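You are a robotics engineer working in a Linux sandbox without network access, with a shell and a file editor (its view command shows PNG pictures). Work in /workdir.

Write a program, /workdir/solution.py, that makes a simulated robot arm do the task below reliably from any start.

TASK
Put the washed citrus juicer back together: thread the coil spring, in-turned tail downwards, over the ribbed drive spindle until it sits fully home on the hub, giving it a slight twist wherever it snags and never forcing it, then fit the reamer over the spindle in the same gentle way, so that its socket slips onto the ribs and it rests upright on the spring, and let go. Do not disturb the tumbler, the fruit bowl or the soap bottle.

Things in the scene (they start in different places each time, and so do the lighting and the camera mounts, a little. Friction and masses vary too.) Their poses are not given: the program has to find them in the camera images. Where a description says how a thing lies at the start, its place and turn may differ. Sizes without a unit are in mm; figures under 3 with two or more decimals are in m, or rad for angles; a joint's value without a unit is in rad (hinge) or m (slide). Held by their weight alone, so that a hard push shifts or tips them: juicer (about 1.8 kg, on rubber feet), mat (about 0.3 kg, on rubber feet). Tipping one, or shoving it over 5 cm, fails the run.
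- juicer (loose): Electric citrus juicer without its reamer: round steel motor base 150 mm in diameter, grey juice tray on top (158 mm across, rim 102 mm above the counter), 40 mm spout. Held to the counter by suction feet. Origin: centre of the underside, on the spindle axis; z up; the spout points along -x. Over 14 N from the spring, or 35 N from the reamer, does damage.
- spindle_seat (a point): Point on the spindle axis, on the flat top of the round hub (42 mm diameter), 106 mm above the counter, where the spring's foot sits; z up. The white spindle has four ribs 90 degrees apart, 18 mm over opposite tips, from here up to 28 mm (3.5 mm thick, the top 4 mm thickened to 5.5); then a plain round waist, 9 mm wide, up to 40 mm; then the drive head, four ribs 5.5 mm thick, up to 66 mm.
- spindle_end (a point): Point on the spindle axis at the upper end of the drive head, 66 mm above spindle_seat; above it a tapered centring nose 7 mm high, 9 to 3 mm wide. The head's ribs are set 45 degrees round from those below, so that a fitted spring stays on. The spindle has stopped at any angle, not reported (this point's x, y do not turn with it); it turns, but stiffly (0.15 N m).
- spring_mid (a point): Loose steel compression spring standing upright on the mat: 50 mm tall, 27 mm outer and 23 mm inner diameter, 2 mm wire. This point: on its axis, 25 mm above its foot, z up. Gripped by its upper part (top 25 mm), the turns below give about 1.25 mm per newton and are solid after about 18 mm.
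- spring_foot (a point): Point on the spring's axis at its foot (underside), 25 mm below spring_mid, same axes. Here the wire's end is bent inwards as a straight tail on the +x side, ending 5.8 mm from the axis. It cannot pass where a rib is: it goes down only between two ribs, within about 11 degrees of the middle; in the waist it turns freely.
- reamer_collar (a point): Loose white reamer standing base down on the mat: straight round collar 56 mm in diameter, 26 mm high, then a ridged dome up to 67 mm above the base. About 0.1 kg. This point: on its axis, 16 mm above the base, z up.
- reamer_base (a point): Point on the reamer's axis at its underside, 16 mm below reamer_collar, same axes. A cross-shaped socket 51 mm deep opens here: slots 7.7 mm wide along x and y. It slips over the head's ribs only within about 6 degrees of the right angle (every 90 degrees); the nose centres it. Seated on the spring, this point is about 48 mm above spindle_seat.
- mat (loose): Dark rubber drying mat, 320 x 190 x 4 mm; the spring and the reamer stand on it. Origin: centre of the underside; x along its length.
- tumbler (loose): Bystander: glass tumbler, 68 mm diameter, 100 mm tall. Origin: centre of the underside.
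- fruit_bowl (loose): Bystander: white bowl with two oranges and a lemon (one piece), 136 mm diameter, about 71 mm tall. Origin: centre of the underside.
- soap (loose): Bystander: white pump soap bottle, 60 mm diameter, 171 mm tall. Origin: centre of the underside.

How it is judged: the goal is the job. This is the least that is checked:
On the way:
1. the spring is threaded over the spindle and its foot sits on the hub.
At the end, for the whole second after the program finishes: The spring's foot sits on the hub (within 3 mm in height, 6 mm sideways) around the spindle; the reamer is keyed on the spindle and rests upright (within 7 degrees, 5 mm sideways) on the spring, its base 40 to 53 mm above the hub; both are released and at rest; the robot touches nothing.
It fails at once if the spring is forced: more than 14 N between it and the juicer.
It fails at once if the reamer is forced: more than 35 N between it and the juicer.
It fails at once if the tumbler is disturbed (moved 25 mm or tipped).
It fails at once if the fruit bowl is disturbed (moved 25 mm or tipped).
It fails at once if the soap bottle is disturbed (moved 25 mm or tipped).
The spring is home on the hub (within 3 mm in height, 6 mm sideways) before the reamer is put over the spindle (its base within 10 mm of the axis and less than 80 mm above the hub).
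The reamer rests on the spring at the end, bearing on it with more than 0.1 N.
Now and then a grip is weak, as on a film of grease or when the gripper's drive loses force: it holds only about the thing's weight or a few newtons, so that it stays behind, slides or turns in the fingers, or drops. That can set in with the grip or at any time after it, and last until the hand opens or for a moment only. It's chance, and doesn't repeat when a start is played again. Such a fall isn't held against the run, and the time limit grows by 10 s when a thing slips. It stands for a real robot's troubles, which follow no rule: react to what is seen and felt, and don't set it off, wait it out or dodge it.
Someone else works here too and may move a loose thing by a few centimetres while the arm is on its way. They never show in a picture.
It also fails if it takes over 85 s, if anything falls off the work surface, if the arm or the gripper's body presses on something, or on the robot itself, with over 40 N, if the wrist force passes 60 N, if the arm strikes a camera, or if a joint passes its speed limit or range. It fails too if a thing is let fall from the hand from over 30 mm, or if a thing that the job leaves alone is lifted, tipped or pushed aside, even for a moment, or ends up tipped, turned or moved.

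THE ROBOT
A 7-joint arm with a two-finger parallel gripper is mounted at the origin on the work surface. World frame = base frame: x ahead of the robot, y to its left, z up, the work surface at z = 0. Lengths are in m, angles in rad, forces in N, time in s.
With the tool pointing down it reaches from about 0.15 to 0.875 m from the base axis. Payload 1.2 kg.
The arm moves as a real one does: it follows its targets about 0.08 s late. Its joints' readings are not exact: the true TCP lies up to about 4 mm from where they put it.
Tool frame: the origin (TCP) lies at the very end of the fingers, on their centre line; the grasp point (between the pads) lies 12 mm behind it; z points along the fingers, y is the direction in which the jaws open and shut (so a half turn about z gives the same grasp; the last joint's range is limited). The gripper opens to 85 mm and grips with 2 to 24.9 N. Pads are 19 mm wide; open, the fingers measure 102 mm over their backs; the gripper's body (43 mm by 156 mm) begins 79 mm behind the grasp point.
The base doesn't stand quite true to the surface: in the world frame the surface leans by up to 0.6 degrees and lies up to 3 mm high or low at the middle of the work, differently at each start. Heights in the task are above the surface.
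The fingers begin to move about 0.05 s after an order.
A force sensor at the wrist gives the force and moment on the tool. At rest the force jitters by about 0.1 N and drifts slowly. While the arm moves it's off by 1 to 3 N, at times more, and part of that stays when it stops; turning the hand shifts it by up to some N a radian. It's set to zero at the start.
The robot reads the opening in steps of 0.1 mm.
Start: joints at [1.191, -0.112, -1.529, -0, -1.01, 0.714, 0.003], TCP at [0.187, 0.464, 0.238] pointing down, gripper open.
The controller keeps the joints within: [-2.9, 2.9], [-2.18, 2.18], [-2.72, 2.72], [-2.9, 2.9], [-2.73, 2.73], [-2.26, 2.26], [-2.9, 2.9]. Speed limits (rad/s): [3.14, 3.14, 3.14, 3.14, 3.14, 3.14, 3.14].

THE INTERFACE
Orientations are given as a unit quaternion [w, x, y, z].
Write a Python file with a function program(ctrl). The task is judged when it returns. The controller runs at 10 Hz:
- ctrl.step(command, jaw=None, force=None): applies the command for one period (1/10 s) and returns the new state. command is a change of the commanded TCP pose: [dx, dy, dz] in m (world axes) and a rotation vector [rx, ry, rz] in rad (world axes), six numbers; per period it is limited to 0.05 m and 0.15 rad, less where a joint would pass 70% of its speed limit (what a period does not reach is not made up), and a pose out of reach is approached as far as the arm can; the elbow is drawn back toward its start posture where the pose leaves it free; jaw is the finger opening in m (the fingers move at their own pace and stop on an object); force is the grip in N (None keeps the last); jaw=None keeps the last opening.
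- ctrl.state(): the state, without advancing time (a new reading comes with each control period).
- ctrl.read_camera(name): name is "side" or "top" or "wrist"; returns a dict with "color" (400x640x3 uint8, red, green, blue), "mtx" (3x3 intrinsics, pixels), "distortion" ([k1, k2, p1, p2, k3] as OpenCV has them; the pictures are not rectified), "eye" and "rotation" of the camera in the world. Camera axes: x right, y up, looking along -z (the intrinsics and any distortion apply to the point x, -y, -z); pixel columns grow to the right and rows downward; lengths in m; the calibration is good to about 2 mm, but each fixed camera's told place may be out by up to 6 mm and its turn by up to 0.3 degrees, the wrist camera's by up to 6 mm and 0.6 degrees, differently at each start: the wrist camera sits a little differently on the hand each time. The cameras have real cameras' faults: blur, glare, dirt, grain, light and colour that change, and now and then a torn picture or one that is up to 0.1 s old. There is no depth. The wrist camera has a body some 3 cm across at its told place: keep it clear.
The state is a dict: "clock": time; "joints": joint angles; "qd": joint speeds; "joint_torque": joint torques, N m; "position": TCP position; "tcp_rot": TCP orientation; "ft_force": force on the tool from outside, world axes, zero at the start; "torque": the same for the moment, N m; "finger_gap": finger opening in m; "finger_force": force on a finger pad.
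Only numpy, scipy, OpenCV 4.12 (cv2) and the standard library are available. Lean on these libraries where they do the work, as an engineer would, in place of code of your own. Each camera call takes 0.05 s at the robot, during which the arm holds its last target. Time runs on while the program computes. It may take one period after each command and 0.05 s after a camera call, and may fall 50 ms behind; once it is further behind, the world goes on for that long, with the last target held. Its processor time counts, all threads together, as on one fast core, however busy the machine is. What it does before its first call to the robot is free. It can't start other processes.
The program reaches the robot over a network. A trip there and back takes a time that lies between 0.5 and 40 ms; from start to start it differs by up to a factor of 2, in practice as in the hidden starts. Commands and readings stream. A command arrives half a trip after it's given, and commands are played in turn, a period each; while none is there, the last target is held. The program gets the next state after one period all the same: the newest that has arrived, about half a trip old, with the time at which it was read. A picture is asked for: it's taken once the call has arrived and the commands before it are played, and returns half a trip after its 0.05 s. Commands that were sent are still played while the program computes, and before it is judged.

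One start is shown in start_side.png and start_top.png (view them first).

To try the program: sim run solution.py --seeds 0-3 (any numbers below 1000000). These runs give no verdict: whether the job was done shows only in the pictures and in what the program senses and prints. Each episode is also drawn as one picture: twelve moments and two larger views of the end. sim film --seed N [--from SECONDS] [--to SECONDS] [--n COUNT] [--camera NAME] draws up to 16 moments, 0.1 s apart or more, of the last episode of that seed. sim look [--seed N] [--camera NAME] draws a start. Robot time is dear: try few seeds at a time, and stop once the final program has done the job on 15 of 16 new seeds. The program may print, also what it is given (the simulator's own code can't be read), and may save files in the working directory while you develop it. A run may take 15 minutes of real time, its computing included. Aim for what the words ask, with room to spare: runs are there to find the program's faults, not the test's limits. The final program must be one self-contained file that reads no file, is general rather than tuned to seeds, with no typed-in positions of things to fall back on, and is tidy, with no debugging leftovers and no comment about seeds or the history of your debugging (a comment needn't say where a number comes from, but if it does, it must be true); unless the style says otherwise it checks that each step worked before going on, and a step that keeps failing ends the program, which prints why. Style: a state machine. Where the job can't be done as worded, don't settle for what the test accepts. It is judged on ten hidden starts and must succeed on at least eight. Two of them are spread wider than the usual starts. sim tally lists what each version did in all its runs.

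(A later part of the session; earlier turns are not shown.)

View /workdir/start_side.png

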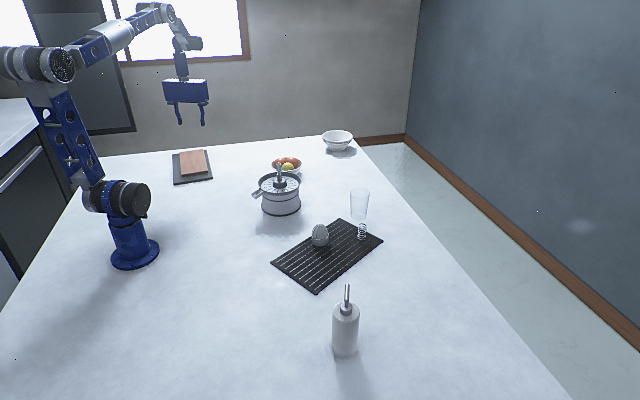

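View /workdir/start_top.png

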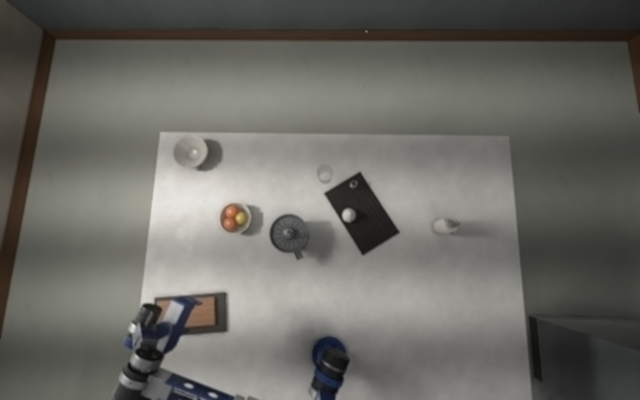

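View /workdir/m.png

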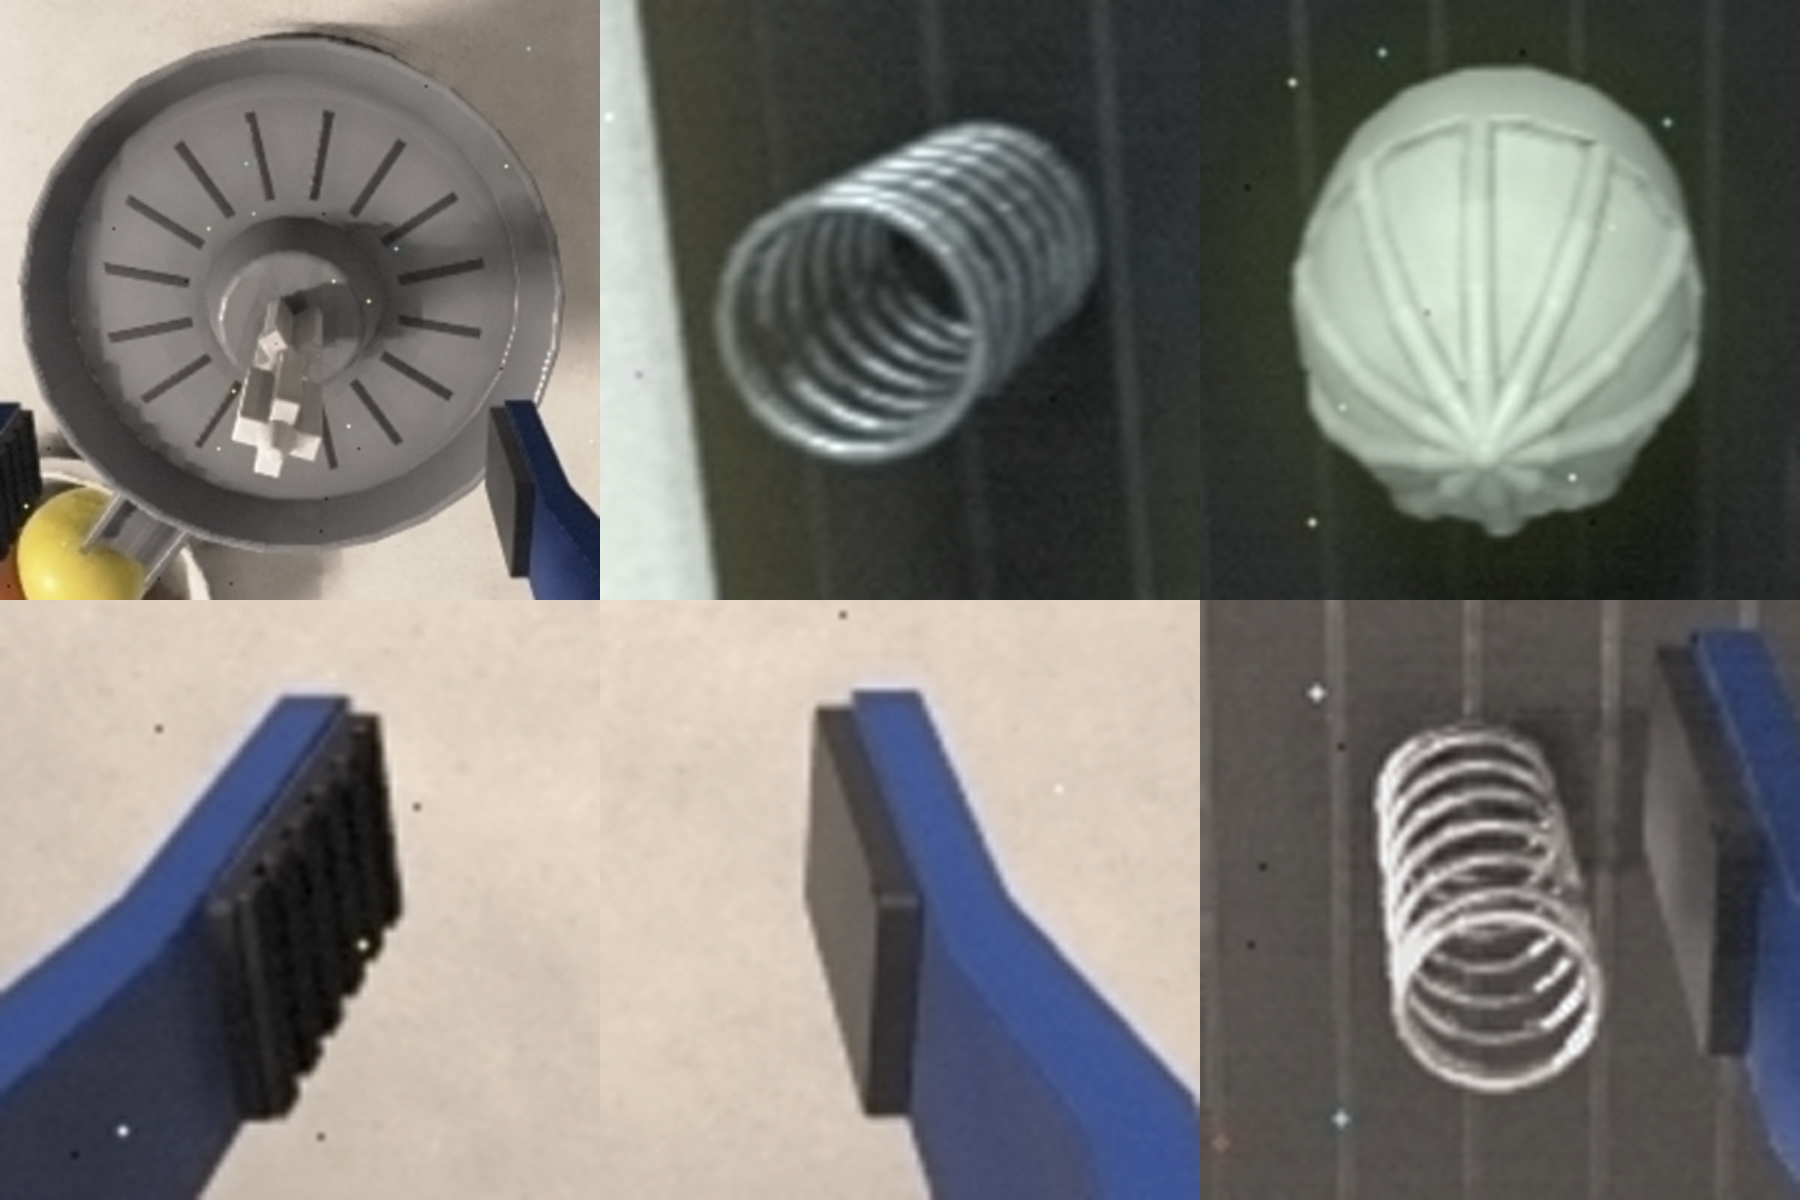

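```bash
cd /workdir; cat > tray.py <<'E'

SLOTS = 16
SLOT_RADIUS, SLOT_LENGTH, SLOT_WIDTH, SLOT_HEIGHT = 0.048, 0.026, 0.003, 0.078

def peak(score):
    """Height and sub-cell place (row, column) of the highest point of a map."""
    _, best, _, (j, i) = cv2.minMaxLoc(score)
    place = np.array([i, j], float)
    if 0 < i < score.shape[0] - 1 and 0 < j < score.shape[1] - 1:
        for axis, (a, b) in enumerate((score[[i - 1, i + 1], j], score[i, [j - 1, j + 1]])):
            place[axis] += 0.5 * (a - b) / min(a + b - 2 * best, -1e-9)
    return best, place

def span(half, cell):
    n = round(half / cell)
    return np.arange(-n, n + 1) * cell

def find_slots(view, near):
    cell = 0.001
    points = near + grid(span(0.14, cell), span(0.14, cell), 0.0)
    log = np.log(view.sample(points) + 10)
    lines = np.minimum(cv2.morphologyEx(cv2.GaussianBlur(log,(0,0),0.8), cv2.MORPH_BLACKHAT, np.ones((7, 7))), 0.3)
    offsets = grid(span(0.065, cell), span(0.065, cell), 0.0)
    band = np.abs(np.linalg.norm(offsets, axis=2) - SLOT_RADIUS) < SLOT_LENGTH / 2
    wave = band * np.exp(1j * SLOTS * np.arctan2(offsets[..., 1], offsets[..., 0])) / band.sum()
    real, imag = cv2.filter2D(lines, -1, wave.real), cv2.filter2D(lines, -1, wave.imag)
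    _, best, _, (j, i) = cv2.minMaxLoc(np.hypot(real, imag))
    centre, phase = points[i, j], np.arctan2(imag[i, j], real[i, j]) / SLOTS
    cell = 0.0005
    shape = grid(span(SLOT_LENGTH / 2 + 0.003, cell), span(0.0035, cell), 0.0)
    template = (np.abs(shape[..., 0]) > SLOT_LENGTH / 2) | (np.abs(shape[..., 1]) > SLOT_WIDTH / 2)
    template = cv2.GaussianBlur(template.astype(np.float32), (0, 0), 1.2)
    patch = grid(span(SLOT_LENGTH / 2 + 0.007, cell), span(0.0065, cell), 0.0) + [SLOT_RADIUS, 0, 0]
    angles, pixels = [], []
    for angle in phase + np.arange(SLOTS) * 2 * np.pi / SLOTS:
        turn = Rotation.from_euler("z", angle).as_matrix()
        score = cv2.matchTemplate(np.log(view.sample(centre + patch @ turn.T) + 10), template, cv2.TM_CCOEFF_NORMED)
        match, place = peak(score)
        if match > 0.7:
            shift = (place - (np.array(score.shape) - 1) / 2) * cell
            angles.append(angle)
            pixels.append(view.project(centre + turn @ [SLOT_RADIUS + shift[0], shift[1], 0]))
    return centre, np.array(angles), np.array(pixels), best
E
cat > t2.py <<'E'
exec(open('base.py').read()+open('tray.py').read())
import pickle,glob,copy
D=[pickle.load(open(f,'rb')) for f in sorted(glob.glob('d/p1_*'))]
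ims=[]
for d in D:
    obs=[]
    for tag,c,s in d[2][4:]:
        v=View(c); cen,an,px,b=find_slots(v,np.r_[s['position'][:2],SLOT_HEIGHT]); print(tag,cen.round(4),len(an),b)
        obs.append((v,an,px))
        if tag in('j0','j1.5'):
            im=v.sample(cen+grid(span(.09,.0003),span(.09,.0003),0.),v.color)[...,::-1].copy()
            for r in (35,61): cv2.circle(im,(300,300),int(r/.3),(0,0,255))
            ims.append(im)
    def res(x):
        out=[]
        for v,an,px in obs:
            w=copy.copy(v); w.eye=v.eye+v.rot@x[:3]; w.rot=v.rot@Rotation.from_rotvec(x[3:6]).as_matrix()
            a=np.round((an-x[11])/(np.pi/8))*np.pi/8+x[11]
            P=x[6:9]+Rotation.from_rotvec([x[9],x[10],0]).apply(x[12]*np.c_[np.cos(a),np.sin(a),0*a])
            out.append((w.project(P)-px).ravel())
        return np.r_[np.concatenate(out),x[:3]/.003*.3,x[3:6]/.006*.3]
    x0=np.r_[np.zeros(6),cen,0,0,obs[0][1][0],SLOT_RADIUS]
    r=optimize.least_squares(res,x0,loss='soft_l1',f_scale=.3,x_scale=.001)
    print((r.x*1000).round(1),np.std(r.fun))
    k=0
    for v,an,px in obs: e=r.fun[k:k+px.size].reshape(-1,2);k+=px.size;print(e.mean(0).round(2),e.std(0).round(2))
cv2.imwrite('m.png',np.vstack([np.hstack(ims[:2]),np.hstack(ims[2:])]))
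E
python3 t2.py
```

View /workdir/m.png

```text
j [ 0.5428 -0.1717  0.078 ] 16 0.05103056877851486
j0 [ 0.542  -0.1715  0.078 ] 14 0.050772733986377716
j0c [ 0.5421 -0.1722  0.078 ] 14 0.04920501261949539
j1.5 [ 0.5419 -0.1814  0.078 ] 12 0.047651369124650955
j-1.5 [ 0.5512 -0.1714  0.078 ] 12 0.04917750507593155
[ 2.900e+00 -2.600e+00 -6.000e-01  4.000e-01  3.100e+00  3.000e-01
  5.473e+02 -1.760e+02  8.490e+01  1.500e+00  1.460e+01  1.411e+02
  4.510e+01] 0.3414832937458535
[0.02 0.01] [0.28 0.28]
[-0.01 -0.08] [0.34 0.49]
[-0.02 -0.11] [0.3  0.41]
[-0.02 -0.06] [0.25 0.26]
[-0.13  0.04] [0.46 0.26]
j [0.6469 0.2685 0.078 ] 13 0.05271930247545242
j0 [0.6462 0.2689 0.078 ] 13 0.0518670454621315
j0c [0.6457 0.2684 0.078 ] 10 0.048634130507707596
j1.5 [0.6532 0.2622 0.078 ] 13 0.05210902541875839
j-1.5 [0.6518 0.2762 0.078 ] 12 0.052083633840084076
[-4.100e+00 -3.900e+00 -4.000e-01 -3.000e-01  1.030e+01  3.200e+00
  6.537e+02  2.690e+02  8.770e+01 -2.900e+00  2.600e+00 -1.914e+02
  4.540e+01] 0.47899569085683735
[ 0.03 -0.23] [0.29 1.04]
[-0.01 -0.2 ] [0.28 0.61]
[-0.05 -0.04] [0.34 0.26]
[-0.07  0.13] [0.26 0.26]
[0.13 0.07] [0.37 0.27]
```

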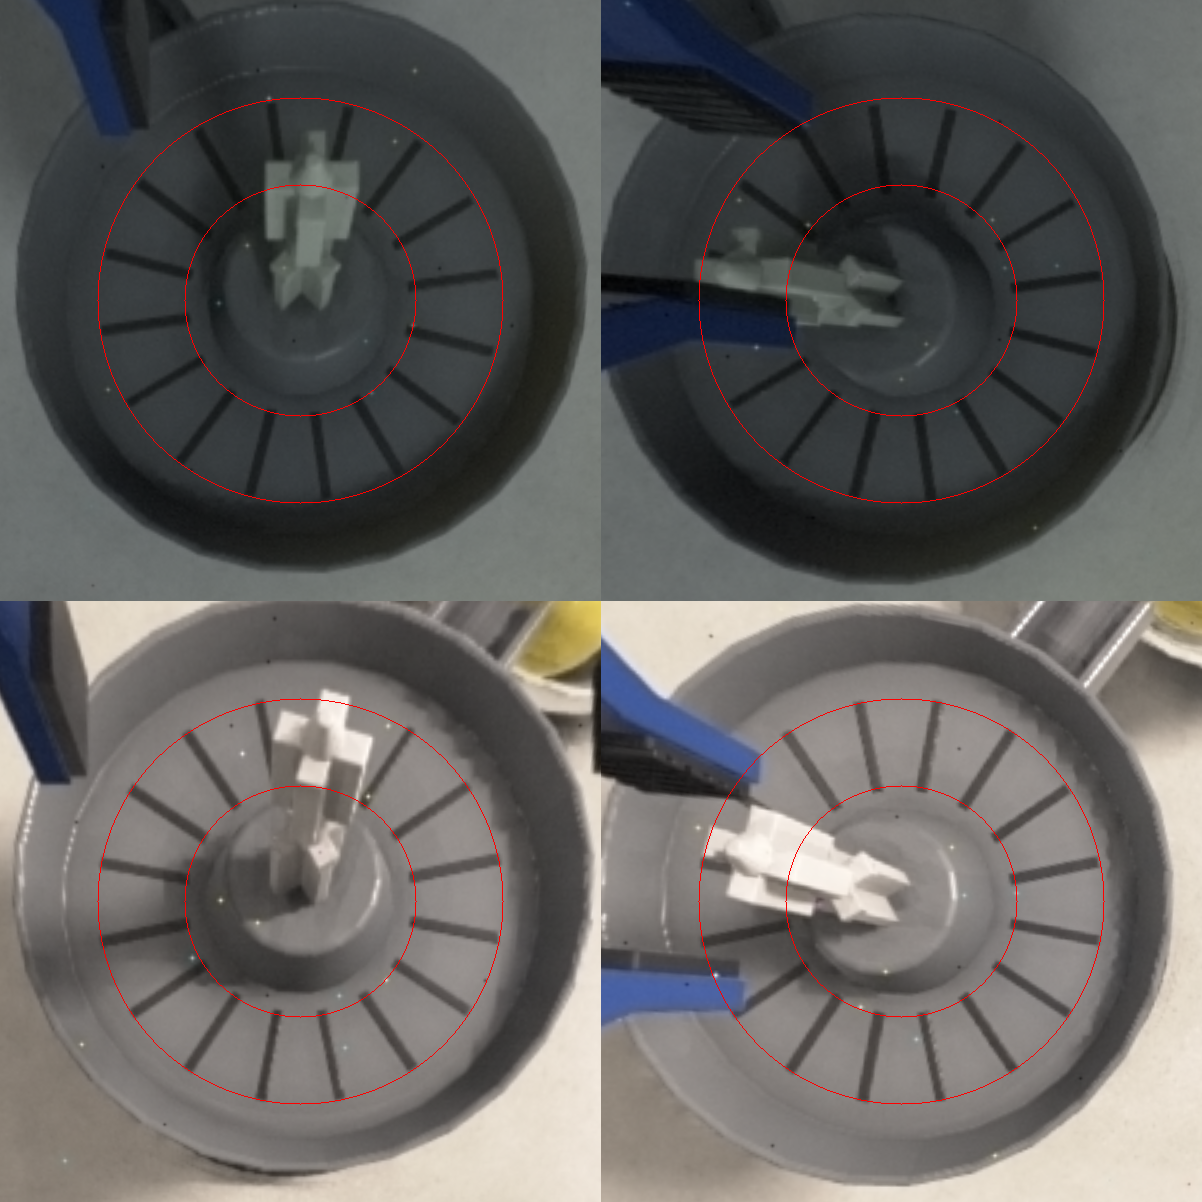

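```bash
cd /workdir; sed -i 's/= 0.048, 0.026, 0.003, 0.078/= 0.045, 0.026, 0.0028, 0.086/' tray.py; cat > t2.py <<'E'
exec(open('base.py').read()+open('tray.py').read())
import pickle,glob,copy
np.set_printoptions(suppress=True,linewidth=160)
D=[pickle.load(open(f,'rb')) for f in sorted(glob.glob('d/p1_*'))]
ims=[]
for d in D:
    obs=[]
    for tag,c,s in d[2][4:]:
        v=View(c); cen,an,px,b=find_slots(v,np.r_[s['position'][:2],SLOT_HEIGHT])
        obs.append((v,an,px))
    def cal(v,x):
        w=copy.copy(v); w.eye=v.eye+v.rot@x[:3]; w.rot=v.rot@Rotation.from_rotvec(x[3:6]).as_matrix(); return w
    def res(x):
        out=[]
        for v,an,px in obs:
            w=cal(v,x)
            a=np.round((an-x[11])/(np.pi/8))*np.pi/8+x[11]
            P=x[6:9]+Rotation.from_rotvec([x[9],x[10],0]).apply(x[12]*np.c_[np.cos(a),np.sin(a),0*a])
            out.append((w.project(P)-px).ravel())
        return np.r_[np.concatenate(out),x[:3]/.003*.2,x[3:6]/.006*.2]
    x0=np.r_[np.zeros(6),cen,0,0,obs[0][1][0],SLOT_RADIUS]
    r=optimize.least_squares(res,x0,loss='soft_l1',f_scale=.3,x_scale=.001); x=r.x
    print((r.x*1000).round(1),np.median(abs(r.fun))); print((np.sqrt(np.diag(np.linalg.inv(r.jac.T@r.jac)))*200).round(2))
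    T=Rotation.from_rotvec([x[9],x[10],0]); a=np.linspace(0,2*np.pi,200)
    def circ(r,z): return x[6:9]+T.apply(np.c_[r*np.cos(a),r*np.sin(a),0*a+z])
    best=[]
    for z in np.arange(.01,.024,.0005):
      for rr in np.arange(.076,.082,.00025):
        best.append((sum(np.tanh((np.log(cal(v,x).sample(circ(rr+.0005,z)[None]))-np.log(cal(v,x).sample(circ(rr-.0005,z)[None])))/.5).mean() for v,_,_ in obs),rr,z))
    print(max(best))
    for k in (1,3,4):
        w=cal(obs[k][0],x); im=cv2.resize(w.color[...,::-1],None,fx=5,fy=5,interpolation=cv2.INTER_CUBIC)
        if im.mean()<110: im=cv2.convertScaleAbs(im,alpha=2)
        for rr,z in ((.021,.02),(.009,.086),(.0015,.093)):
            for p in w.project(circ(rr,z))[::4]: cv2.circle(im,tuple(((p+.5)*5).astype(int).tolist()),1,(0,0,255))
        u,vv=(w.project(circ(0,.05)[0])*5).astype(int); ims.append(im[vv-300:vv+300,u-300:u+300])
    # fingers
    for k in (1,2):
      w=cal(obs[k][0],x); s=d[2][4+k][2]; R=matrix(s['tcp_rot']); print('eye',R.T@(w.eye-s['position']),s['finger_gap'])
      for sg in(-1,1):
        ys=np.arange(0,.014,.001); zs=np.arange(-.008,.008,.001)
        P=np.array([[[-.01,sg*(s['finger_gap']/2+y),z] for y in ys] for z in zs])@R.T+s['position']
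        c=w.sample(P,w.color).astype(float); b=(c[...,2]-c[...,0])/(c[...,2]+c[...,0]+10)
        print((b[3]*100).astype(int),(b[:,5]*100).astype(int))
cv2.imwrite('m.png',np.vstack([np.hstack(ims[:3]),np.hstack(ims[3:])]))
for pos,yaw,s in D[0][3][30:125]: print(round(s['clock'],2),(pos*1000).round(1),round(yaw,2),((s['position']-pos)*1000).round(1),s['ft_force'].round(2),s['torque'].round(3))
E
python3 t2.py
```

View /workdir/m.png

```text
[   2.9   -3.    -0.7   -0.5    3.5    0.3  547.3 -176.1   84.2    2.6   14.4  141.2   45.2] 0.16989389542624167
[0.62 1.31 2.98 1.67 2.07 5.7  0.1  0.1  3.57 2.62 3.05 6.   0.29]
(np.float32(2.397724), np.float64(0.079), np.float64(0.014000000000000004))
eye [-0.08603109 -0.02171918 -0.15087615] 0.08466
[ 7 10 21 30 37 44 44 40 30 13  8  5  4  3] [43 43 44 44 39 40 35 29 20 16 11  8  7  7  5  5]
[-6 -3  3 14 21 26 26 22 10  4  2  1  0  0] [28 27 26 26 24 20 16  8  4  2  1  1  0  0  0  0]
eye [-0.08606912 -0.02171992 -0.15094042] 0.02703
[ 5 11 21 25 37 41 42 38 31 15  7  5  5  4] [43 43 43 41 41 37 34 29 20 15 10  7  5  4  3  2]
[ 3  7 16 28 31 33 33 30 15  5  2  1  1  1] [35 35 34 33 33 30 28 22 16 12  9  7  5  4  3  3]
[  -4.1   -3.7   -0.1    0.4   10.3    3.3  653.7  269.    87.8   -1.4    2.9 -191.8   45.3] 0.11173716692316538
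[0.68 1.36 2.91 1.83 2.28 6.33 0.06 0.06 3.54 2.76 2.43 6.66 0.3 ]
(np.float32(1.5736145), np.float64(0.07625), np.float64(0.014000000000000004))
eye [-0.08641427 -0.01473446 -0.15005967] 0.08466
[-5 -2  4 14 27 30 29 18  0 -3 -5 -6 -6 -5] [33 33 32 30 26 22 11  4  1  0 -1 -1 -2 -2 -2 -2]
[-9 -6  1 12 21 24 22  8 -1 -3 -4 -5 -5 -5] [28 27 27 24 20 12  1 -1 -3 -4 -5 -5 -6 -5 -5 -5]
eye [-0.08648289 -0.01470676 -0.15017215] 0.02703
[-4 -1  5 12 27 30 30 25 10  0 -2 -2 -2 -2] [33 33 31 30 27 24 16  6  2  0 -1 -3 -4 -5 -4 -4]
[-5 -2  4 12 25 28 29 26 12  2 -1 -2 -2 -2] [32 32 31 28 26 25 14  4  1  0 -1 -2 -2 -3 -3 -3]
3.39 [570. 160. 250.] 0.1 [2.6 0.8 2.3] [-1.39 -0.27 -0.04] [-0.001  0.007  0.004]
3.49 [570. 160. 250.] 0.1 [1.9 1.  2.3] [-1.32 -0.24 -0.43] [-0.008 -0.     0.002]
3.59 [570. 160. 250.] 0.1 [2.  1.5 2.3] [-1.46  0.1  -0.56] [-0.014  0.022  0.001]
3.76 [570.  160.  241.1] 0.1 [ 3.7  3.1 11. ] [-0.88  0.04  0.21] [-0.007  0.007  0.004]
3.86 [570.  160.  218.9] 0.1 [ 6.1  4.4 23. ] [-2.    0.7  -0.01] [0.038 0.009 0.009]
3.96 [570. 160. 190.] 0.1 [ 4.7  3.  28.3] [-3.03  0.02 -2.54] [-0.012  0.036  0.006]
4.06 [570.  160.  161.1] 0.1 [ 4.6  2.5 28.1] [-0.45  0.9   0.34] [-0.012  0.019  0.005]
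4.16 [570.  160.  138.9] 0.1 [ 3.8  2.3 22.4] [-0.88  0.04  0.4 ] [-0.011  0.026  0.008]
4.26 [570. 160. 130.] 0.1 [ 3.2  2.1 11.3] [-1.15 -1.3  -0.82] [-0.002  0.004  0.007]
4.36 [570. 160. 130.] 0.1 [3.  2.  3.5] [-1.04 -0.06  0.02] [-0.001  0.013 -0.   ]
4.46 [570. 160. 130.] 0.1 [4.  1.7 3.3] [-1.46 -0.2   0.2 ] [-0.008 -0.004  0.003]
4.56 [570. 160. 130.] 0.1 [3.9 1.3 3.1] [-1.41 -0.09  0.1 ] [-0.006  0.016  0.01 ]
4.66 [570. 160. 130.] 0.1 [3.8 1.  2.8] [-1.27 -0.34 -0.16] [-0.012  0.014  0.013]
4.83 [572.4 156.7 115. ] 0.1 [ 2.8  3.5 14.7] [-1.42  0.64  0.61] [0.016 0.027 0.007]
4.92 [574.7 153.5 100. ] 0.1 [ 2.6  3.6 15.4] [-1.83  0.16 -0.82] [0.002 0.002 0.002]
5.03 [574.7 153.5 100. ] 0.1 [ 1.8 -0.7  2.2] [-1.63 -0.63 -0.99] [-0.002 -0.001 -0.005]
5.12 [574.7 153.5 100. ] 0.1 [ 3.7 -4.   1.3] [-0.84 -1.09  0.65] [-0.049 -0.006 -0.001]
5.22 [574.7 153.5 100. ] 0.1 [ 4.3 -2.2  1.3] [-1.21  0.48  0.1 ] [-0.009 -0.     0.008]
5.33 [574.7 153.5 100. ] 0.1 [ 2.3 -0.9  1.2] [-2.49  0.23  0.31] [0.037 0.04  0.004]
5.49 [574.7 153.5 106.4] 0.1 [ 1.7  1.9 -5. ] [-1.09 -0.1  -0.48] [-0.     0.01   0.006]
5.59 [574.7 153.5 123.4] 0.1 [ -0.7   1.2 -15.4] [-1.4   0.67 -1.43] [-0.01   0.044  0.006]
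5.69 [574.7 153.5 147.5] 0.1 [  1.4   1.  -19.9] [-1.89 -0.48 -1.75] [-0.004 -0.004  0.006]
5.79 [574.7 153.5 175. ] 0.1 [  2.7   0.9 -21. ] [-1.43  0.62 -1.19] [0.    0.003 0.008]
5.89 [574.7 153.5 202.5] 0.1 [  3.    1.1 -20.4] [-1.98 -0.02 -1.24] [-0.007  0.009 -0.004]
5.99 [574.7 153.5 226.6] 0.1 [  3.3   1.5 -17.2] [-3.08 -1.59  0.3 ] [-0.008  0.008  0.012]
6.09 [574.7 153.5 243.6] 0.1 [  3.5   2.  -11.3] [-1.16  0.63  0.78] [-0.006  0.004  0.   ]
6.19 [574.7 153.5 250. ] 0.1 [ 3.5  2.7 -2.7] [-1.3   1.17  0.79] [-0.005 -0.004  0.006]
6.29 [574.3 149.9 250. ] 0.1 [3.4 5.  2.2] [-1.06  0.09  0.23] [0.017 0.002 0.   ]
6.39 [573.2 139.9 250. ] 0.1 [4.5 9.8 3.5] [-1.78  1.21  0.01] [0.03  0.016 0.009]
6.49 [571.4 124.3 250. ] 0.1 [ 6.8 14.1  4.4] [-0.96 -0.13 -0.73] [ 0.028 -0.005  0.005]
6.59 [569.1 104.  250. ] 0.09 [ 5.5 16.6  3.7] [-2.14  0.27 -0.39] [0.016 0.005 0.005]
6.69 [566.4  80.1 250. ] 0.08 [ 5.2 18.9  3.4] [-2.9  -1.58  1.53] [0.023 0.001 0.008]
6.79 [563.4  53.3 250. ] 0.07 [ 5.5 20.8  3.5] [-2.95  0.2  -1.71] [0.017 0.022 0.001]
6.89 [560.2  24.7 250. ] 0.06 [ 5.7 22.1  3.5] [-1.01 -1.07 -0.88] [0.011 0.014 0.   ]
6.99 [556.9  -4.8 250. ] 0.05 [ 5.8 22.6  3.6] [-1.8  -0.17 -0.46] [0.007 0.008 0.002]
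7.09 [553.5 -34.3 250. ] 0.04 [ 5.7 22.5  3.7] [-1.84  0.68 -0.14] [-0.012  0.016 -0.007]
7.19 [550.3 -62.9 250. ] 0.03 [ 5.5 21.5  3.7] [-2.44  1.2  -0.95] [-0.003  0.016  0.001]
7.29 [547.3 -89.6 250. ] 0.02 [ 5.1 18.9  3.7] [-1.48 -2.43 -0.78] [0.008 0.012 0.004]
7.39 [ 544.6 -113.6  250. ] 0.02 [ 3.6 13.7  3.7] [-2.41 -2.26 -0.38] [-0.055  0.012  0.003]
7.49 [ 542.3 -133.8  250. ] 0.01 [ 1.5 12.5  2.8] [-1.19 -0.22  1.05] [0.049 0.006 0.   ]
7.59 [ 540.5 -149.4  250. ] 0.0 [0.3 8.6 2.2] [-2.52 -0.89 -0.58] [-0.044  0.019  0.009]
7.69 [ 539.4 -159.4  250. ] 0.0 [0.3 4.7 2.3] [-2.09 -1.78  0.16] [-0.044  0.012  0.011]
7.79 [ 539. -163.  250.] 0.0 [0.8 0.6 2.4] [-2.34 -1.23  0.8 ] [-0.049  0.015 -0.001]
7.89 [ 539. -163.  250.] 0.0 [ 1.6 -1.   2.4] [-1.58 -0.27 -0.17] [-0.024  0.006 -0.003]
7.99 [ 539. -163.  250.] 0.0 [ 2.2 -0.4  2.3] [-1.52  0.02  0.48] [-0.01   0.007  0.003]
8.09 [ 539. -163.  250.] 0.0 [ 2.6 -0.1  2.3] [-1.67 -0.07  0.21] [0.001 0.018 0.008]
8.19 [ 539. -163.  250.] 0.0 [2.8 0.3 2.3] [-1.62  0.35 -0.07] [0.    0.001 0.005]
8.35 [ 539.  -163.   234.4] 0.0 [ 5.2 -0.  16.3] [-2.29  0.19  1.56] [-0.014  0.012  0.009]
8.45 [ 539.  -163.   205.6] 0.0 [ 7.7 -0.6 28.6] [-0.13  0.04  0.59] [-0.005  0.003  0.014]
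8.55 [ 539. -163.  190.] 0.0 [ 4.3  0.4 18.2] [-2.67  1.23 -0.78] [0.017 0.055 0.008]
8.65 [ 539. -163.  190.] 0.0 [3.6 0.6 4.5] [-1.92  0.16 -1.18] [0.004 0.003 0.016]
8.75 [ 539. -163.  190.] 0.0 [4.5 0.4 3.5] [-1.12 -0.09  0.11] [-0.007  0.004  0.005]
8.85 [ 539. -163.  190.] 0.0 [4.3 0.4 3.2] [-1.57 -0.22  0.27] [0.003 0.033 0.001]
8.95 [ 539. -163.  190.] 0.0 [4.  0.5 2.8] [-1.82  0.06 -0.12] [-0.002  0.016  0.011]
9.11 [ 539. -163.  190.] 0.0 [3.6 0.6 2.2] [-1.44 -0.28 -0.02] [-0.007  0.007  0.003]
9.21 [ 539. -163.  190.] 0.0 [3.5 0.7 2. ] [-1.58 -0.13  0.23] [-0.001  0.004  0.012]
9.31 [ 539. -163.  190.] 0.0 [3.4 0.7 1.9] [-1.51  0.08  0.01] [-0.003  0.013  0.006]
9.41 [ 539. -163.  190.] 0.0 [3.4 0.7 1.8] [-1.58  0.15  0.17] [-0.002  0.01   0.005]
9.51 [ 539. -163.  190.] 0.0 [3.3 0.7 1.8] [-1.68 -0.07  0.  ] [-0.004  0.007  0.01 ]
9.61 [ 539. -163.  190.] 0.0 [3.2 0.7 1.7] [-1.65  0.09  0.15] [-0.002  0.017  0.008]
9.71 [ 539. -163.  190.] 0.0 [3.1 0.8 1.9] [-1.53  0.12  0.22] [0.002 0.011 0.01 ]
9.81 [ 539. -163.  190.] 0.0 [3.1 0.8 2. ] [-1.55 -0.11  0.31] [ 0.006  0.014 -0.   ]
9.91 [ 539. -163.  190.] 0.0 [3.1 0.8 2.2] [-1.71 -0.08  0.11] [-0.004  0.006  0.002]
10.01 [ 539. -163.  190.] 0.0 [3.1 0.8 2.2] [-1.69 -0.    0.02] [-0.006  0.02  -0.001]
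10.17 [ 539. -163.  190.] 0.01 [3.1 0.8 2.3] [-1.75  0.11  0.55] [-0.011  0.014  0.015]
10.27 [ 539. -163.  190.] 0.05 [3.2 0.8 2.3] [-1.01 -0.45  0.59] [-0.004  0.012 -0.002]
10.37 [ 539. -163.  190.] 0.1 [3.1 0.6 2.3] [-1.32 -0.42  0.43] [-0.008  0.011 -0.001]
10.47 [ 539. -163.  190.] 0.17 [3.1 0.6 2.3] [-1.21 -0.4   0.12] [-0.004  0.008 -0.002]
10.57 [ 539. -163.  190.] 0.26 [3.1 0.6 2.3] [-1.31 -0.03 -0.9 ] [-0.003  0.01   0.   ]
10.67 [ 539. -163.  190.] 0.35 [3.1 0.6 2.3] [-1.81 -0.24  0.11] [-0.006  0.008  0.002]
10.77 [ 539. -163.  190.] 0.46 [3.1 0.6 2.3] [-1.92  0.42 -0.46] [-0.005  0.011 -0.004]
10.87 [ 539. -163.  190.] 0.57 [3.1 0.6 2.3] [-2.44 -0.03  0.26] [-0.012  0.012 -0.002]
10.97 [ 539. -163.  190.] 0.69 [3.  0.6 2.3] [-0.71  0.01  1.52] [-0.007  0.003 -0.006]
11.07 [ 539. -163.  190.] 0.81 [3.  0.7 2.3] [-2.03 -0.01  0.97] [-0.004  0.004  0.011]
11.17 [ 539. -163.  190.] 0.93 [2.7 0.7 2.3] [-0.58 -0.35 -0.11] [-0.011  0.006  0.009]
11.27 [ 539. -163.  190.] 1.04 [2.5 0.8 2.3] [ 0.32 -0.13  0.19] [-0.003 -0.004  0.003]
11.37 [ 539. -163.  190.] 1.15 [2.3 0.8 2.2] [0.52 0.48 0.95] [-0.016  0.001 -0.007]
11.47 [ 539. -163.  190.] 1.24 [2.1 0.9 2.2] [ 0.85 -0.27 -0.84] [-0.009  0.006 -0.001]
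11.57 [ 539. -163.  190.] 1.33 [1.8 1.  2.2] [-0.17 -0.29 -0.29] [-0.005  0.002  0.004]
11.67 [ 539. -163.  190.] 1.4 [1.6 1.  2.2] [-0.58 -0.77 -0.33] [-0.013  0.002  0.003]
11.77 [ 539. -163.  190.] 1.45 [1.5 1.1 2.1] [0.54 0.25 0.52] [0.008 0.003 0.007]
11.87 [ 539. -163.  190.] 1.49 [1.3 1.1 1.9] [-0.12  0.4   0.59] [0.002 0.001 0.006]
11.97 [ 539. -163.  190.] 1.5 [1.2 1.2 1.7] [ 0.93 -0.29  0.1 ] [-0.005 -0.005  0.01 ]
12.07 [ 539. -163.  190.] 1.5 [1.6 1.1 1.7] [ 0.63  0.29 -0.16] [-0.001  0.011  0.012]
12.17 [ 539. -163.  190.] 1.5 [2.2 0.9 1.9] [ 0.41  0.46 -0.15] [-0.008 -0.003  0.008]
12.27 [ 539. -163.  190.] 1.5 [2.6 0.7 2.1] [ 0.46  0.53 -0.19] [-0.003 -0.004  0.001]
12.37 [ 539. -163.  190.] 1.5 [2.9 0.6 2.1] [ 0.33  0.31 -0.03] [-0.007 -0.002  0.01 ]
12.53 [ 539. -163.  190.] 1.49 [3.1 0.5 2.2] [0.25 0.31 0.36] [-0.007  0.001  0.008]
12.62 [ 539. -163.  190.] 1.48 [3.1 0.5 2.2] [0.37 0.43 0.29] [-0.009  0.001 -0.004]
12.72 [ 539. -163.  190.] 1.45 [3.1 0.5 2.2] [ 0.   -0.17  0.45] [-0.002  0.005  0.001]
12.82 [ 539. -163.  190.] 1.41 [3.1 0.5 2.2] [0.26 0.37 0.31] [-0.008 -0.     0.   ]
12.93 [ 539. -163.  190.] 1.36 [3.1 0.5 2.2] [1.16 0.29 0.86] [-0.006  0.002  0.003]
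13.03 [ 539. -163.  190.] 1.3 [3.1 0.5 2.2] [-0.41  0.39  0.45] [-0.01   0.005  0.003]
13.12 [ 539. -163.  190.] 1.23 [3.2 0.5 2.2] [0.54 1.11 0.72] [-0.003 -0.005  0.005]
13.22 [ 539. -163.  190.] 1.16 [3.3 0.5 2.2] [ 1.18 -0.11  0.39] [0.003 0.008 0.003]
```

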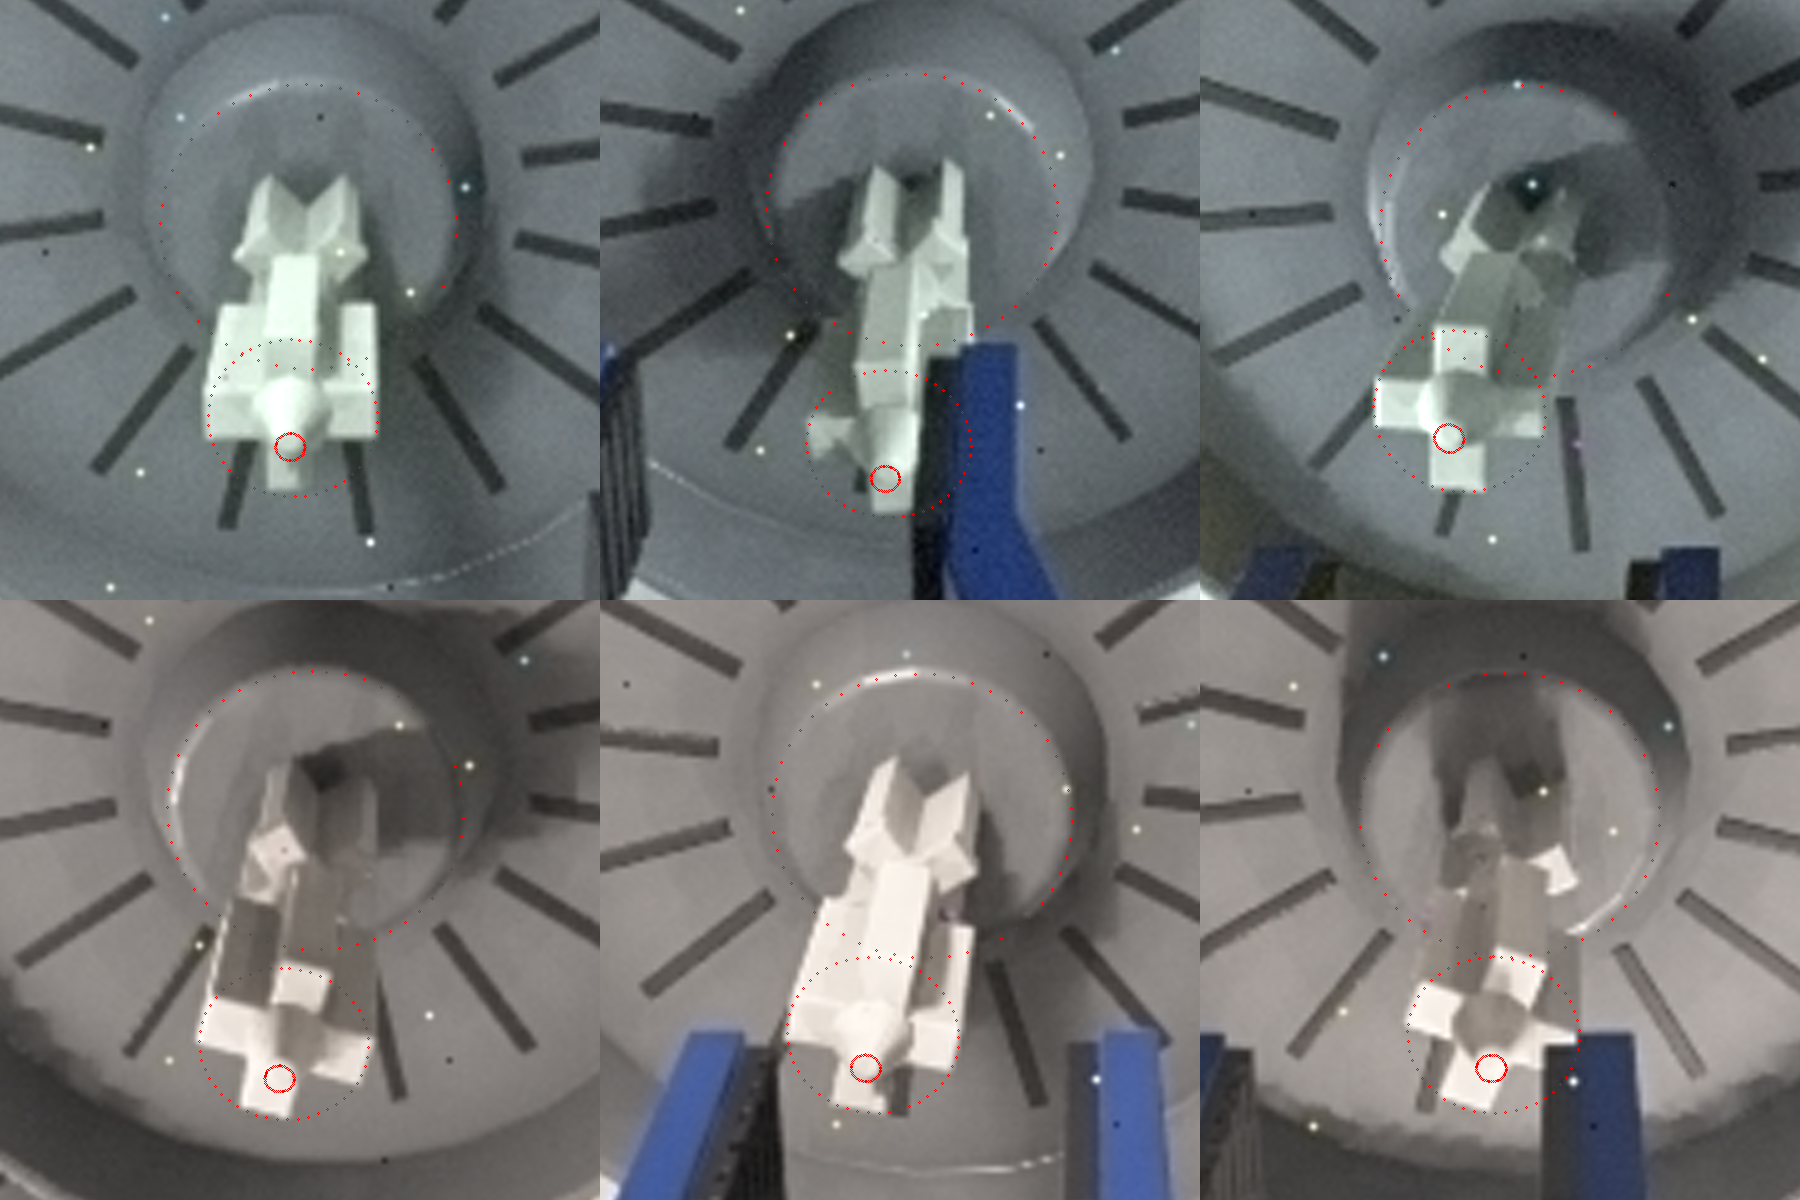

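```bash
cd /workdir; sed -i 's/= 0.045, 0.026, 0.0028, 0.086/= 0.0452, 0.026, 0.0028, 0.0875/' tray.py; cat > outl.py <<'E'

def circle(radius, z, n=48):
    a = np.arange(n) * 2 * np.pi / n
    return np.c_[radius * np.cos(a), radius * np.sin(a), np.full(n, z)]

def outline(view, points, n=72):
    """Evenly spaced points on the silhouette of a convex body, and the outward normals in the picture."""
    uv = view.project(points)
    hull = cv2.convexHull(uv.astype(np.float32), returnPoints=False).ravel()
    hull = np.append(hull, hull[0])
    length = np.r_[0, np.cumsum(np.linalg.norm(np.diff(uv[hull], axis=0), axis=1))]
    even = np.linspace(0, length[-1], n, endpoint=False)
    edge = np.column_stack([np.interp(even, length, points[hull, k]) for k in range(3)])
    uv = view.project(edge)
    along = np.roll(uv, -1, axis=0) - np.roll(uv, 1, axis=0)
    return edge, along[:, ::-1] * [1, -1] / np.linalg.norm(along, axis=1, keepdims=True)

def contrast(view, edge, normals, shifts, reach):
    uv = view.project(edge + shifts[:, None])
    log=np.log(cv2.GaussianBlur(view.gray,(0,0),reach*.5)+20)
    def at(p):
        p=p.astype(np.float32); return cv2.remap(log,p[...,0],p[...,1],cv2.INTER_LINEAR,borderMode=cv2.BORDER_REPLICATE)
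    return np.tanh((at(uv - reach * normals) - at(uv + reach * normals)) / 0.5).mean(axis=1)
E
cat > t3.py <<'E'
exec(open('base.py').read()+open('tray.py').read()+open('outl.py').read())
import pickle,glob,copy
np.set_printoptions(suppress=True,linewidth=160)
D=[pickle.load(open(f,'rb')) for f in sorted(glob.glob('d/p1_*'))]
X=np.array([[2.9,-3,-.7,-.5,3.5,.3],[-4.1,-3.7,-.1,.4,10.3,3.3]])/1000
def cal(v,x):
    w=copy.copy(v); w.eye=v.eye+v.rot@x[:3]; w.rot=v.rot@Rotation.from_rotvec(x[3:6]).as_matrix(); return w
V=[[cal(View(c),x) for t,c,s in d[2][1:4]] for d,x in zip(D,X)]
V[0].append(cal(View(D[0][2][4][1]),X[0]))
zs=np.array([36,46,54,61])/1000
def body(rs): return np.vstack([circle(r,z) for r,z in zip([.028,.028,*rs,.002],[0,.026,*zs,.067])])
P=[V[0][0].on_plane((318,176),.03),V[1][0].on_plane((249,74),.03)]
def cost(x,reach):
    return -sum(contrast(v,*outline(v,body(x[6:])+x[3*k:3*k+3]),np.zeros((1,3)),reach)[0] for k in (0,1) for v in V[k][:3])/6
x=np.r_[P[0][:2],.004,P[1][:2],.004,.026,.022,.017,.01]
for reach in (4,2,1.2):
    r=optimize.minimize(cost,x,args=(reach,),method='Nelder-Mead',options=dict(initial_simplex=np.vstack([x,x+np.eye(10)*.002]),maxfev=1200)); x=r.x; print(r.fun,(x*1000).round(1))
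ims=[]
for k in (0,1):
  for v in V[k][:3]:
    e,n=outline(v,body(x[6:])+x[3*k:3*k+3]); im=cv2.resize(v.color[...,::-1],None,fx=4,fy=4,interpolation=cv2.INTER_CUBIC)
    for p in v.project(e): cv2.circle(im,tuple(((p+.5)*4).astype(int).tolist()),1,(0,0,255))
    u,w=(v.project(e).mean(0)*4).astype(int); ims.append(cv2.getRectSubPix(im,(450,450),(int(u),int(w))))
cv2.imwrite('m.png',np.vstack([np.hstack(ims[:3]),np.hstack(ims[3:])]))
E
python3 t3.py
```

View /workdir/m.png

```text
-0.9113785624504089 [ 567.5  139.5    5.9  679.6 -141.5    5.2   24.1   20.3   16.1   12. ]
-0.8847177028656006 [ 566.9  139.5    3.7  679.7 -141.5    5.2   24.8   20.9   16.    11.9]
-0.8170821070671082 [ 566.8  139.5    3.2  679.7 -141.5    4.9   24.8   20.9   16.2   11.5]
```

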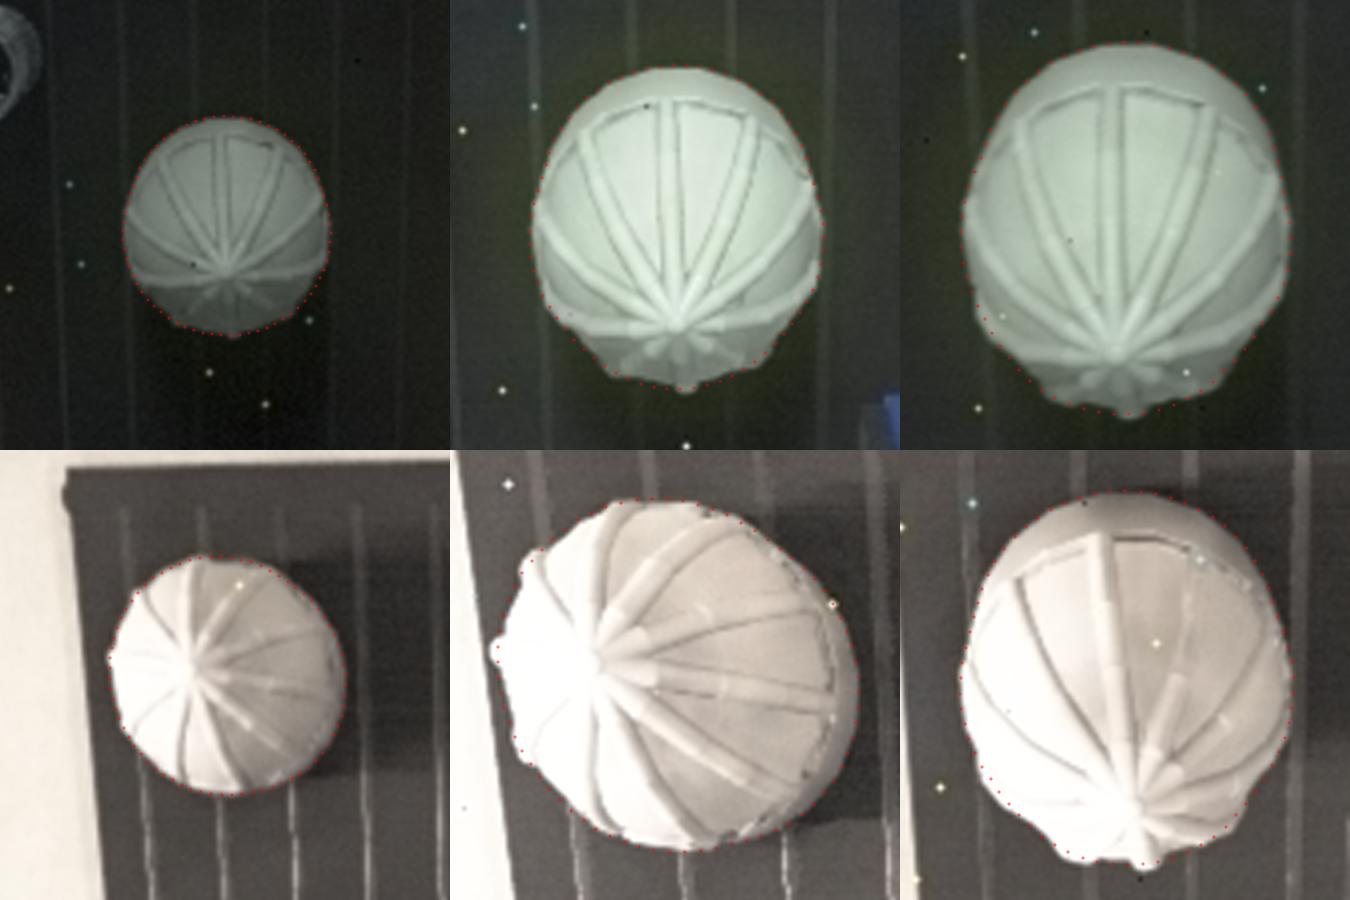

